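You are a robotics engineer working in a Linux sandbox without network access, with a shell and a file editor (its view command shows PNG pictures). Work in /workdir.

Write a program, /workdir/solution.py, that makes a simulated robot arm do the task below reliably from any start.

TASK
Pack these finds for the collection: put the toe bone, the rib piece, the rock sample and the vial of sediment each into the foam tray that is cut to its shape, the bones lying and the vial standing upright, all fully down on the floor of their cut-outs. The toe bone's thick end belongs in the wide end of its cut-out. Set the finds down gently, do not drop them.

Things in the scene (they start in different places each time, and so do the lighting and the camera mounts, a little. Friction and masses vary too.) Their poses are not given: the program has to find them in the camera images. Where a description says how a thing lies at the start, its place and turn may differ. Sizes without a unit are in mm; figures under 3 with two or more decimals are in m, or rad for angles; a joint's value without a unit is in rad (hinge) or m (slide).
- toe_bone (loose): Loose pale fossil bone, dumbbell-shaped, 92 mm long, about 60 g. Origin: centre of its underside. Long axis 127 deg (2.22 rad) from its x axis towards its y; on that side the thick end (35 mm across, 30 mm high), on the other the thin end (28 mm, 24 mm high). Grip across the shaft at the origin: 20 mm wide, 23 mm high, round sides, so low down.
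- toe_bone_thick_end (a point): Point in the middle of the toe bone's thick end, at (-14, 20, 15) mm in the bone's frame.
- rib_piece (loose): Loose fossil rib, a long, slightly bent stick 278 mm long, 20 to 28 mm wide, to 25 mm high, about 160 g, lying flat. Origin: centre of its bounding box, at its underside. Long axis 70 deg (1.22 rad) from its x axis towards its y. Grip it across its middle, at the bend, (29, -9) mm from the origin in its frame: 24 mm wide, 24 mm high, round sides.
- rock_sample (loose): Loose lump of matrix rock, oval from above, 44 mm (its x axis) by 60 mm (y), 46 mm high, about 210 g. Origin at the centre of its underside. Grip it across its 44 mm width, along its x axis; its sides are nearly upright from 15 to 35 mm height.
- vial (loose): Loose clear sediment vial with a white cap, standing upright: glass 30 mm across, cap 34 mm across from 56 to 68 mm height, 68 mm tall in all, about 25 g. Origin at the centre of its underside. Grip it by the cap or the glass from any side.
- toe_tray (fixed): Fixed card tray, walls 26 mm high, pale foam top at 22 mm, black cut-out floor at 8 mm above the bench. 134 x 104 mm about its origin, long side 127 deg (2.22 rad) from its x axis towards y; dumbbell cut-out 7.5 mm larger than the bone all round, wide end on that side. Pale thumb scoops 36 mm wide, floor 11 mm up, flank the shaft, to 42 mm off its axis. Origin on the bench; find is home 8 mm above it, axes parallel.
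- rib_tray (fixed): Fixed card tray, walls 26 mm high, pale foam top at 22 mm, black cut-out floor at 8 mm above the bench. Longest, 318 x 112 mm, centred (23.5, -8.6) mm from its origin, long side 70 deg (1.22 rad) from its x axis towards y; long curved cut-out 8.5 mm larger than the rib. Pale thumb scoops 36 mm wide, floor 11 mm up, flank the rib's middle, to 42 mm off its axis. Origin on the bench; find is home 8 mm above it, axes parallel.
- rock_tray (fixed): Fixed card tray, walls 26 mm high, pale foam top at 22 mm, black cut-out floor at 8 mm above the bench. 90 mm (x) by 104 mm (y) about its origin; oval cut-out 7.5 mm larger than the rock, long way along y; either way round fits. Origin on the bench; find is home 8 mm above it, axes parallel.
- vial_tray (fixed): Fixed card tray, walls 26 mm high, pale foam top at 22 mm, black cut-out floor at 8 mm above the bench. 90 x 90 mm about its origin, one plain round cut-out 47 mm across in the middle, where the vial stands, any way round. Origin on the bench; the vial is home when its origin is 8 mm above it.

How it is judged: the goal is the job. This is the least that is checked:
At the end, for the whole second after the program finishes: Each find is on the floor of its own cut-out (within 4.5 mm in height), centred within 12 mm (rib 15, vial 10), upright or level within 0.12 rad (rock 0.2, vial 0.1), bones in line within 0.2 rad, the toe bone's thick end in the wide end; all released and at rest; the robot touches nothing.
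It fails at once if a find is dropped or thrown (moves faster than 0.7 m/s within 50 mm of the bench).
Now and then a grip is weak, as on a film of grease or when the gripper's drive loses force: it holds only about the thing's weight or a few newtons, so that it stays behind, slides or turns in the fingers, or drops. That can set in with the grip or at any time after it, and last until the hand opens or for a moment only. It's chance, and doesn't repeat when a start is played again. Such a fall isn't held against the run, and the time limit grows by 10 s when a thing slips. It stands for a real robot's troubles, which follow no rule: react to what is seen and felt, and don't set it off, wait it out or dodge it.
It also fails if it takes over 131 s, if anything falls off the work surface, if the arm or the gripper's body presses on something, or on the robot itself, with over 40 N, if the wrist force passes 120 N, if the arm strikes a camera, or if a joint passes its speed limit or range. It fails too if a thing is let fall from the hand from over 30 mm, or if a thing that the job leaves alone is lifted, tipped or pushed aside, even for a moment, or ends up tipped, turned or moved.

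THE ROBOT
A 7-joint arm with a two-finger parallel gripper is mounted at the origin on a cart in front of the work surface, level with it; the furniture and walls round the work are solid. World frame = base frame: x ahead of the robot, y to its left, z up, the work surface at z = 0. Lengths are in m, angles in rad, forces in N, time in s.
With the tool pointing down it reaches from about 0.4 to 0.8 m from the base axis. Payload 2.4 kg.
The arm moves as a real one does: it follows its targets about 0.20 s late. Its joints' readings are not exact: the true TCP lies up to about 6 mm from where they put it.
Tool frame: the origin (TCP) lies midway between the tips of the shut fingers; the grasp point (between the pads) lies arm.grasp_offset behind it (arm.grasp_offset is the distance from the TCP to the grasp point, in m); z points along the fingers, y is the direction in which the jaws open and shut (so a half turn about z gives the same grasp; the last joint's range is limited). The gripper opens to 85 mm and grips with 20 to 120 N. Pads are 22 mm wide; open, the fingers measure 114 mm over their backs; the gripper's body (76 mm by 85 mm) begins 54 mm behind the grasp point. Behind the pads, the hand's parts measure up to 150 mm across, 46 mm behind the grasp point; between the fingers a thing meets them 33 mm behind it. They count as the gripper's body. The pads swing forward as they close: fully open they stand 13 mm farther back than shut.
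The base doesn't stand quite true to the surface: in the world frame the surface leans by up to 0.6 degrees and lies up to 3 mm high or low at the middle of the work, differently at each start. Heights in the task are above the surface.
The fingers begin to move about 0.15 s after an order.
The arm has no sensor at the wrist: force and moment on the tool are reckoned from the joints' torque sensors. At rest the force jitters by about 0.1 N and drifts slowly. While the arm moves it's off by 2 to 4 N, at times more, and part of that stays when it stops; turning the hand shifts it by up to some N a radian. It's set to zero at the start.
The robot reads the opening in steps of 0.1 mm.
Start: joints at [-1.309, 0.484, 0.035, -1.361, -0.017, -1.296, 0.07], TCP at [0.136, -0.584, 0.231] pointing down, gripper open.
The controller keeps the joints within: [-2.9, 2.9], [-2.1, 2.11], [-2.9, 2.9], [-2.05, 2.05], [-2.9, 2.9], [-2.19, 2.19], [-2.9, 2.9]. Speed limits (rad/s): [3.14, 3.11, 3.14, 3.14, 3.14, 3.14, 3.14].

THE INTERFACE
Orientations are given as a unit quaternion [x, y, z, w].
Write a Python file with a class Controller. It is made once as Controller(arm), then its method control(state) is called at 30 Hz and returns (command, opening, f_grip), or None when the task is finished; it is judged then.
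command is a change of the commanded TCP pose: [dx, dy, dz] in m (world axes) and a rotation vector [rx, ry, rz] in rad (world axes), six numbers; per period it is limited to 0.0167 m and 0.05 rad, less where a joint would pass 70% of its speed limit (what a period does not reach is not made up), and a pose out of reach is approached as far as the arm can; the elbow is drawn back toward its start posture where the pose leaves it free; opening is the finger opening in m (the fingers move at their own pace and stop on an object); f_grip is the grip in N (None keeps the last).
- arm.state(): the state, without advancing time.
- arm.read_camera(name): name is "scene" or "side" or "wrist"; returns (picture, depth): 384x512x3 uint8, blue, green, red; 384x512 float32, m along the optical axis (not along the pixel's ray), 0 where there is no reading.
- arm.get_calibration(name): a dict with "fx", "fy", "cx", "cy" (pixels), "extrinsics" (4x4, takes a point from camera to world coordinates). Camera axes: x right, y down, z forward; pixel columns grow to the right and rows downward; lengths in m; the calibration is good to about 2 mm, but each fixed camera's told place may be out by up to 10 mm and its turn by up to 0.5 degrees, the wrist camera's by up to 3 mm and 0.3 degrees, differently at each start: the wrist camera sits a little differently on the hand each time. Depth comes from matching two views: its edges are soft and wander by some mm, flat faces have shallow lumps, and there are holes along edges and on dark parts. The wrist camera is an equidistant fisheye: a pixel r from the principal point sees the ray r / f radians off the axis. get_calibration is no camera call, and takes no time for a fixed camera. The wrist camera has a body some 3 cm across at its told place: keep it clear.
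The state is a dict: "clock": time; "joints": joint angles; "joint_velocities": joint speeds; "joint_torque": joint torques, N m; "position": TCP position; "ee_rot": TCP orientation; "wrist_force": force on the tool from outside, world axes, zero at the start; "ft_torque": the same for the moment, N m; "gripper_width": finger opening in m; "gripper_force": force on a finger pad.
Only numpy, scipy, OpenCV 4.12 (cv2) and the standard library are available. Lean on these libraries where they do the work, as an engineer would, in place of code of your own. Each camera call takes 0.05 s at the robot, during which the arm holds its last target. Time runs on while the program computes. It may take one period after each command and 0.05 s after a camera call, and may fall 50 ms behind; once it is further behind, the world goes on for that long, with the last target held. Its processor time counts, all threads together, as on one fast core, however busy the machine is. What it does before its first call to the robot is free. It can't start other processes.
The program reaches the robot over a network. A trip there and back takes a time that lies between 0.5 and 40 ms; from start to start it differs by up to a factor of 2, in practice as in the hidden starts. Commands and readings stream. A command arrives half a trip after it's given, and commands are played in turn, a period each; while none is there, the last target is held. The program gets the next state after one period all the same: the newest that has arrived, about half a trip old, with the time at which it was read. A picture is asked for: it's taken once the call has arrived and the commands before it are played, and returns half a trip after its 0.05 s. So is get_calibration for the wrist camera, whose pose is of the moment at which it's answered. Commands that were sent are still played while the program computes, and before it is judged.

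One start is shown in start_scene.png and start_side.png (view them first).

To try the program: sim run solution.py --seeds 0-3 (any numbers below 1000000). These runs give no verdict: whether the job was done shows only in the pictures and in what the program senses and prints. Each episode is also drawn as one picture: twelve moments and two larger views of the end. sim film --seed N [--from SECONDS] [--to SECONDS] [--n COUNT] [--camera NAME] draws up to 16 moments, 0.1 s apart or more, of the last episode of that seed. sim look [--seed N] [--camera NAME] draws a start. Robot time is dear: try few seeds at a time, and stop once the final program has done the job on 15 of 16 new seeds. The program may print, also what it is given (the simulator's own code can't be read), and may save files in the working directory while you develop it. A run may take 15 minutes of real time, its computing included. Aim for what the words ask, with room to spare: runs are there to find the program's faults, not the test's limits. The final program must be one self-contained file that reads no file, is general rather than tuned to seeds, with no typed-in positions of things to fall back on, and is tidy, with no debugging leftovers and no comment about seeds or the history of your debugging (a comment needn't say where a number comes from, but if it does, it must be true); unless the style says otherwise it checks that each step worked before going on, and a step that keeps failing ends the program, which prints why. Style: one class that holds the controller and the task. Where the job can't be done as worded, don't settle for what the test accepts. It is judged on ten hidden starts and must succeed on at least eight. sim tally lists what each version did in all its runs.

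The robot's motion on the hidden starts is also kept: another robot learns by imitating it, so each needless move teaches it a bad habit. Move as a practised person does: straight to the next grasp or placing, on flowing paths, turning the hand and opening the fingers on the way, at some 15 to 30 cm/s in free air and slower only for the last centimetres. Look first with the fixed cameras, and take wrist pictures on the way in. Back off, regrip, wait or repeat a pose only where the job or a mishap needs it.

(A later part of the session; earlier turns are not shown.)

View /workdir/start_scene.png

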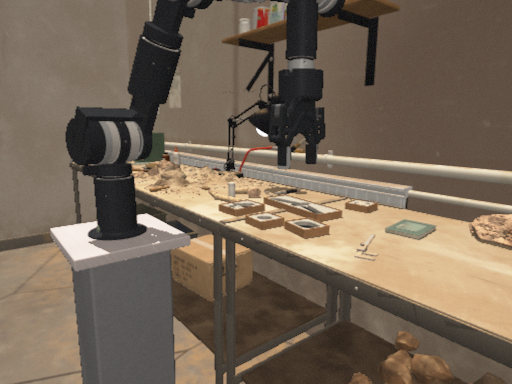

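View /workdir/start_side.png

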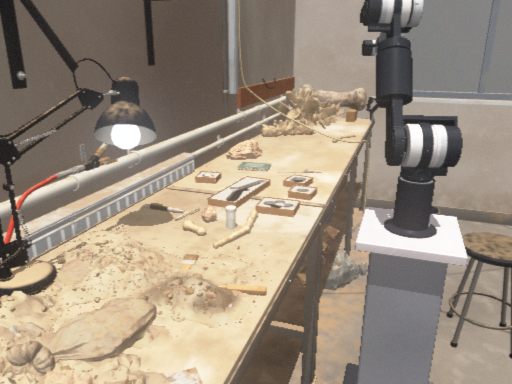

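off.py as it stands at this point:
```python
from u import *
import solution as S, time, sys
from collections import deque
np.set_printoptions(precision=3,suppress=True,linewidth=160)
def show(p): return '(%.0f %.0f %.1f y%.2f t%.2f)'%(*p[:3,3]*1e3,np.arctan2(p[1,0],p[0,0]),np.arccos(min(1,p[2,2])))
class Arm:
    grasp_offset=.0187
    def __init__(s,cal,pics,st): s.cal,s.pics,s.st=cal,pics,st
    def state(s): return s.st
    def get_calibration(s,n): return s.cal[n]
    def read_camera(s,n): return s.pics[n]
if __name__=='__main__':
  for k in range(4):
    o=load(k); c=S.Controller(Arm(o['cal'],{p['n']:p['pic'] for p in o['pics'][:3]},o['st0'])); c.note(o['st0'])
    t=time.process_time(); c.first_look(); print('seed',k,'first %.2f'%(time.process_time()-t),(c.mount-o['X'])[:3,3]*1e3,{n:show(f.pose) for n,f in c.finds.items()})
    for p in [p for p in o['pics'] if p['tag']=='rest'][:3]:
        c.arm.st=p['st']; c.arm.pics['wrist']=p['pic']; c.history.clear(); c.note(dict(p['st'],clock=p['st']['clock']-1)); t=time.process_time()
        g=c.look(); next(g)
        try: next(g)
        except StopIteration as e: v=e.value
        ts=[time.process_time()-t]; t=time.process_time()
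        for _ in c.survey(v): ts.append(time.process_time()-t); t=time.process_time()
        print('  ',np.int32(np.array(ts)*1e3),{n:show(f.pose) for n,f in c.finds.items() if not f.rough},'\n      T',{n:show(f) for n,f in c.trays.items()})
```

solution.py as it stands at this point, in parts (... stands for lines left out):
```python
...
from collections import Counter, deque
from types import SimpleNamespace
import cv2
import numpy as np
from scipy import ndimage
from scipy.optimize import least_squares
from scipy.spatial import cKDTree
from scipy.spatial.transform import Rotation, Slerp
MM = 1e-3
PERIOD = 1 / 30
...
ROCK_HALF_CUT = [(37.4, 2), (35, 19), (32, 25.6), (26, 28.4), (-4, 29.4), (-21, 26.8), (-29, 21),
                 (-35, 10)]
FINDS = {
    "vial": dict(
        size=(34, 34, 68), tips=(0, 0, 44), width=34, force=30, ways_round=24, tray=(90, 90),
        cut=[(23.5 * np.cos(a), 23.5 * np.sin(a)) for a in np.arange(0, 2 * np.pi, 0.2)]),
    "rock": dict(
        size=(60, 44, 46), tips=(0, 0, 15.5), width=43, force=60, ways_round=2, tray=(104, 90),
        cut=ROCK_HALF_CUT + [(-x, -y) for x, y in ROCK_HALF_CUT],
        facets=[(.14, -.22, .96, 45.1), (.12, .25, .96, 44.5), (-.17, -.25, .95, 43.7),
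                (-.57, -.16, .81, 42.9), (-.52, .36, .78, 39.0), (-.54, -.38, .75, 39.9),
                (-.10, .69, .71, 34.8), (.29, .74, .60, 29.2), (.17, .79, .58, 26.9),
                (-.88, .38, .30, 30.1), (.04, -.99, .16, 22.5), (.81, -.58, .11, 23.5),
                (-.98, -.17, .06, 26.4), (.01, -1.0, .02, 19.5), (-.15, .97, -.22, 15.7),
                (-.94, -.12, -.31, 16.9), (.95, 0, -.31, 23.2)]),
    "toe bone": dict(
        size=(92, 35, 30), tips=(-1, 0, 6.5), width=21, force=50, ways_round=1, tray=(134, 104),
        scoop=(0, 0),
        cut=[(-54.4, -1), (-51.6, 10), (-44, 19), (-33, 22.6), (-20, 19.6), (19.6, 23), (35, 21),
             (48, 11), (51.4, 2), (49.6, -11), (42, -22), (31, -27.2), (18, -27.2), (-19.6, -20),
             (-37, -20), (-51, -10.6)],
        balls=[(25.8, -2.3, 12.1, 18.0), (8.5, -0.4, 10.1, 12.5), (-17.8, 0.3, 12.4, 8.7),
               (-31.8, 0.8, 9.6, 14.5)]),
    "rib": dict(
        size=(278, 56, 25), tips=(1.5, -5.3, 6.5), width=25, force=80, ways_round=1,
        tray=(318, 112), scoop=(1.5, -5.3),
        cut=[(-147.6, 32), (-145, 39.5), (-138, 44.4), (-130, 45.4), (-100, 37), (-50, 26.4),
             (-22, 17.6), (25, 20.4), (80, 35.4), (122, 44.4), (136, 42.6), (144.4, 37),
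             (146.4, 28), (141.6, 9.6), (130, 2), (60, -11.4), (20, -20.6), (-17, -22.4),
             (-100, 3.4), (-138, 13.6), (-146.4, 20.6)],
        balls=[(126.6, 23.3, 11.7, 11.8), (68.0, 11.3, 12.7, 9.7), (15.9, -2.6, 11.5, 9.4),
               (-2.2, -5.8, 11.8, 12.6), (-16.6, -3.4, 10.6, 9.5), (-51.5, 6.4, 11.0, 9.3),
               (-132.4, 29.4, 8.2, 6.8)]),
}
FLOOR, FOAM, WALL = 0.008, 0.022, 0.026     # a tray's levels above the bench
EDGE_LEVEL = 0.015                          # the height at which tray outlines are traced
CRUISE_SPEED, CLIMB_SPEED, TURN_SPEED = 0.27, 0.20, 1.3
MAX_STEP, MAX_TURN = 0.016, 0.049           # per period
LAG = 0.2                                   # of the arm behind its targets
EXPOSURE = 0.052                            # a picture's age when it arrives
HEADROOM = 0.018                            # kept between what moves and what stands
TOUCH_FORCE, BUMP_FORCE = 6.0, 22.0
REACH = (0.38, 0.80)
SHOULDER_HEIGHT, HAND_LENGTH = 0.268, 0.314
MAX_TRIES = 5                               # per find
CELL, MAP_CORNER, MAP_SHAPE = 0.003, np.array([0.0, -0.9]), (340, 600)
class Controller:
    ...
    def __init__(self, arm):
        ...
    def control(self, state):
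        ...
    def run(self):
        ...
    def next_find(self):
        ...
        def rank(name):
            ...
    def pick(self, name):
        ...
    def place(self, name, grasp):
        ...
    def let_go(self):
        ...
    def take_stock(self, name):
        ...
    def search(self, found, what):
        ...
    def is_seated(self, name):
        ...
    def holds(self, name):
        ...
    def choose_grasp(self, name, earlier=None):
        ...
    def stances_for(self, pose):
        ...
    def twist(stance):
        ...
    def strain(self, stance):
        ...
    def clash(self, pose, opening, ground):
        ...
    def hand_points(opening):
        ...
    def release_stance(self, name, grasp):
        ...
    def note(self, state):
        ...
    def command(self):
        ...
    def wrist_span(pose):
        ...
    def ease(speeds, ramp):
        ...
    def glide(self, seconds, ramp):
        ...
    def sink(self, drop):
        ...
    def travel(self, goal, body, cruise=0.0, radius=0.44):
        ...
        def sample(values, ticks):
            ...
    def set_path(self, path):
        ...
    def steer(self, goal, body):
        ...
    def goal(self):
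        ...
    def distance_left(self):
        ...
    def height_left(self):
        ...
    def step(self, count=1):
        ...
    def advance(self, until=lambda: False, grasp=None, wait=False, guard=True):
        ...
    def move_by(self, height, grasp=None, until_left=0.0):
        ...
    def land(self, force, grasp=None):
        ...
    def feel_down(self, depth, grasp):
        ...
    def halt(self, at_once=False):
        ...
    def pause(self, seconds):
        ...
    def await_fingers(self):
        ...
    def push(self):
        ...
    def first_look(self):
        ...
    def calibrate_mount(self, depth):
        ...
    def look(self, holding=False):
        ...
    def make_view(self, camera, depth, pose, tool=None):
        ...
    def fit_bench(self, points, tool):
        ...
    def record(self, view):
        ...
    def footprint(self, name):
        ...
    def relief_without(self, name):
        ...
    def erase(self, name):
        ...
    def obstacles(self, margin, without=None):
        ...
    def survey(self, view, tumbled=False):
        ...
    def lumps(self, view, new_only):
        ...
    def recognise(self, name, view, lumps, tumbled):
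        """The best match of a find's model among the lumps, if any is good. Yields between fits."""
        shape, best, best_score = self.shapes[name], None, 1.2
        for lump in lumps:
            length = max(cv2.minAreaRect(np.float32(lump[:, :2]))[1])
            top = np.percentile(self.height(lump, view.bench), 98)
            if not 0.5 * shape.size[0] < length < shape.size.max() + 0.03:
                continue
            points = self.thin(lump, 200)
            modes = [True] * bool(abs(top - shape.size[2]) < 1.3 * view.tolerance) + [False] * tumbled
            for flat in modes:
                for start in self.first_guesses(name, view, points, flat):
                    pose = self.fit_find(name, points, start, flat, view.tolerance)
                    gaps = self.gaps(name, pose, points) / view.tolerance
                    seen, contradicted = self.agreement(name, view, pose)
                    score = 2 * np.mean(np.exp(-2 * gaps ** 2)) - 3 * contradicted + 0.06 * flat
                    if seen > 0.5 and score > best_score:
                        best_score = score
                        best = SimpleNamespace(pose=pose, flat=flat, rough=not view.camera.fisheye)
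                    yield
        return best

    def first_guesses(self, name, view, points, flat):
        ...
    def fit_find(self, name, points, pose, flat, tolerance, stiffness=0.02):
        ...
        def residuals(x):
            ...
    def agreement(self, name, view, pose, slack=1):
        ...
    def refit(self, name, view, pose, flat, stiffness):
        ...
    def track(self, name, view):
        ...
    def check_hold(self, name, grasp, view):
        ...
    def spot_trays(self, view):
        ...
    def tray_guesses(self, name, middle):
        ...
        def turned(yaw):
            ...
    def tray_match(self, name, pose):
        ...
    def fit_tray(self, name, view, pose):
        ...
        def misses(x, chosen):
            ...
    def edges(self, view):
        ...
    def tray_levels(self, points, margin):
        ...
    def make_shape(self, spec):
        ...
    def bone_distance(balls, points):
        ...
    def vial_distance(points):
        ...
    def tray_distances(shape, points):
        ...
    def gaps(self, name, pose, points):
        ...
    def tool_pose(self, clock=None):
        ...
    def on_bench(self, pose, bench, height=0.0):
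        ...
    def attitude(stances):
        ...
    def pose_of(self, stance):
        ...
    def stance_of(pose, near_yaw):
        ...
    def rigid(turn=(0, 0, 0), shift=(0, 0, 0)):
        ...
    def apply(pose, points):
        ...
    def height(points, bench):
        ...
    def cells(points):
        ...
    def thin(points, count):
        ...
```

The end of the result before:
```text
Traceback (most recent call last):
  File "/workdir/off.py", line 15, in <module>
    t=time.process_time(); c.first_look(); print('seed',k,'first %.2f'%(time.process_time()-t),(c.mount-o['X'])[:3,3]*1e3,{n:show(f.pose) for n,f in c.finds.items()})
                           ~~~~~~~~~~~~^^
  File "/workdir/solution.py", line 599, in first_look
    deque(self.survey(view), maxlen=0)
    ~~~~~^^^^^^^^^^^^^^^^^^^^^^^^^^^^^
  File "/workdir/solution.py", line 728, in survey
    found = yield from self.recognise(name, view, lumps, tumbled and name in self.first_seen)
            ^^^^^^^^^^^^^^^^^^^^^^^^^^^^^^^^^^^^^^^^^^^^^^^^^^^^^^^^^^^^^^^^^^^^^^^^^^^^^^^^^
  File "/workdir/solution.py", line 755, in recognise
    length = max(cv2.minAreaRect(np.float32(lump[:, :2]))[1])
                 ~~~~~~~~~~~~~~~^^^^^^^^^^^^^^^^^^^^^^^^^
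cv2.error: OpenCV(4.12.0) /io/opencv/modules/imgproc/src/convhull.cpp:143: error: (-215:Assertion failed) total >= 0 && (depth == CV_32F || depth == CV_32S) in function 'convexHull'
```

```bash
cd /workdir; sed -i 's/cv2.minAreaRect(np.float32(lump\[:, :2\]))/cv2.minAreaRect(lump[:, :2].astype(np.float32))/' solution.py; wc solution.py; OPENBLAS_NUM_THREADS=1 python3 off.py
```

```text
 1083  6457 57730 solution.py
seed 0 first 0.41 [ 1.977 -0.53   0.934] {'toe bone': '(598 186 -9.1 y-0.24 t0.01)', 'rib': '(493 231 -8.2 y-1.65 t0.01)'}
   [32 19 15  6 16  7 17 17  7 18  7  9  8  8] {} 
      T {'rock': '(525 -217 8.7 y1.35 t0.02)'}
   [29 17 13  6 13 11  6  6 16  8  7  8  3  3  3 12  4  5  5 16  7  8  8] {'toe bone': '(599 176 2.7 y-0.26 t0.01)', 'rib': '(494 224 4.1 y-1.67 t0.01)', 'vial': '(657 237 2.7 y0.00 t0.01)', 'rock': '(586 98 2.1 y-0.98 t0.01)'} 
      T {'rock': '(525 -217 8.7 y1.35 t0.02)', 'toe bone': '(452 -50 10.0 y-0.04 t0.01)'}
   [32 19  5  5  7  6 13  0] {'toe bone': '(599 176 2.7 y-0.26 t0.01)', 'rib': '(494 224 4.1 y-1.67 t0.01)', 'vial': '(657 237 2.7 y0.00 t0.01)', 'rock': '(586 98 2.1 y-0.98 t0.01)'} 
      T {'rock': '(525 -217 8.7 y1.35 t0.02)', 'toe bone': '(452 -50 10.0 y-0.04 t0.01)'}
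seed 1 first 0.34 [ 1.894  2.484 -0.259] {'vial': '(539 238 -3.0 y-0.00 t0.01)', 'rock': '(620 352 -4.4 y0.08 t0.01)', 'rib': '(328 264 -0.6 y-1.61 t0.01)'}
   [34 18 16 12  6 12  7 17  8 12] {} 
      T {'toe bone': '(371 -255 8.5 y0.10 t0.02)', 'rock': '(431 -380 7.1 y-1.62 t0.02)'}
   [24 15 14  5 13 12  4 12  5  6  7 14  9 10  9] {'vial': '(534 241 -2.3 y0.00 t0.02)', 'rib': '(331 274 1.3 y-1.58 t0.02)', 'toe bone': '(602 78 -3.5 y-1.41 t0.02)'} 
      T {'toe bone': '(371 -255 8.5 y0.10 t0.02)', 'rock': '(431 -380 7.1 y-1.62 t0.02)', 'vial': '(484 1 6.5 y0.11 t0.02)', 'rib': '(649 -204 3.6 y1.53 t0.02)'}
   [30 11 14  3  5  4] {'vial': '(534 241 -2.3 y0.00 t0.02)', 'rock': '(617 352 -4.1 y0.20 t0.02)', 'rib': '(331 274 1.3 y-1.58 t0.02)', 'toe bone': '(602 78 -3.5 y-1.41 t0.02)'} 
      T {'toe bone': '(371 -255 8.5 y0.10 t0.02)', 'rock': '(431 -380 7.1 y-1.62 t0.02)', 'vial': '(484 1 6.5 y0.11 t0.02)', 'rib': '(649 -204 3.6 y1.53 t0.02)'}
seed 2 first 0.31 [ 3.005  0.038 -1.204] {'vial': '(586 328 -4.7 y-0.00 t0.01)', 'rock': '(535 116 -7.6 y1.74 t0.01)', 'toe bone': '(651 271 -5.0 y1.38 t0.01)', 'rib': '(534 250 -6.0 y2.66 t0.01)'}
   [32 21 20  7 14 13  7 17  7 18  7  8 21 15 13 11  3 10] {} 
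      T {'vial': '(429 -49 5.0 y2.98 t0.01)', 'rock': '(452 -178 4.0 y-1.34 t0.01)', 'rib': '(632 -153 3.0 y1.42 t0.01)'}
   [29 21 17 14  6 12  5 12  6  5  5 13  5  6  6 15 13 13  7] {'vial': '(575 312 -2.1 y0.00 t0.01)', 'rock': '(525 102 -2.7 y1.78 t0.01)', 'toe bone': '(640 256 -2.8 y1.32 t0.01)', 'rib': '(521 235 -2.1 y2.64 t0.01)'} 
      T {'vial': '(429 -49 5.0 y2.98 t0.01)', 'rock': '(452 -178 4.0 y-1.34 t0.01)', 'rib': '(632 -153 3.0 y1.42 t0.01)'}
   [26 19  6  2  6  0] {'vial': '(575 312 -2.1 y0.00 t0.01)', 'rock': '(525 102 -2.7 y1.78 t0.01)', 'toe bone': '(640 256 -2.8 y1.32 t0.01)', 'rib': '(521 235 -2.1 y2.64 t0.01)'} 
      T {'vial': '(429 -49 5.0 y2.98 t0.01)', 'rock': '(452 -178 4.0 y-1.34 t0.01)', 'rib': '(632 -153 3.0 y1.42 t0.01)'}
seed 3 first 0.34 [0.574 0.294 0.582] {'vial': '(579 85 7.8 y0.00 t0.01)', 'rock': '(577 326 5.9 y1.30 t0.01)', 'toe bone': '(585 206 6.9 y1.25 t0.01)', 'rib': '(466 221 5.4 y1.57 t0.01)'}
   [27 18 16  5 10  8  4  9  4  7  5  8  5  9] {} 
      T {'rock': '(443 -179 3.6 y-1.81 t0.01)', 'vial': '(439 -336 2.4 y-1.50 t0.01)'}
   [24 17 13  9  5 11 11  4  7  3  3  4  8  4  3  4 11  6  9 10] {'vial': '(573 85 -3.7 y-0.00 t0.00)', 'rock': '(571 323 -2.7 y1.48 t0.00)', 'toe bone': '(578 202 -3.2 y1.23 t0.00)', 'rib': '(465 218 -3.2 y1.59 t0.00)'} 
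      T {'rock': '(443 -179 3.6 y-1.81 t0.01)', 'vial': '(439 -336 2.4 y-1.50 t0.01)', 'toe bone': '(441 -26 3.7 y0.06 t0.00)', 'rib': '(661 -144 3.3 y1.67 t0.00)'}
   [25  0] {'vial': '(573 85 -3.7 y-0.00 t0.00)', 'rock': '(571 323 -2.7 y1.48 t0.00)', 'toe bone': '(578 202 -3.2 y1.23 t0.00)', 'rib': '(465 218 -3.2 y1.59 t0.00)'} 
      T {'rock': '(443 -179 3.6 y-1.81 t0.01)', 'vial': '(439 -336 2.4 y-1.50 t0.01)', 'toe bone': '(441 -26 3.7 y0.06 t0.00)', 'rib': '(661 -144 3.3 y1.67 t0.00)'}
```

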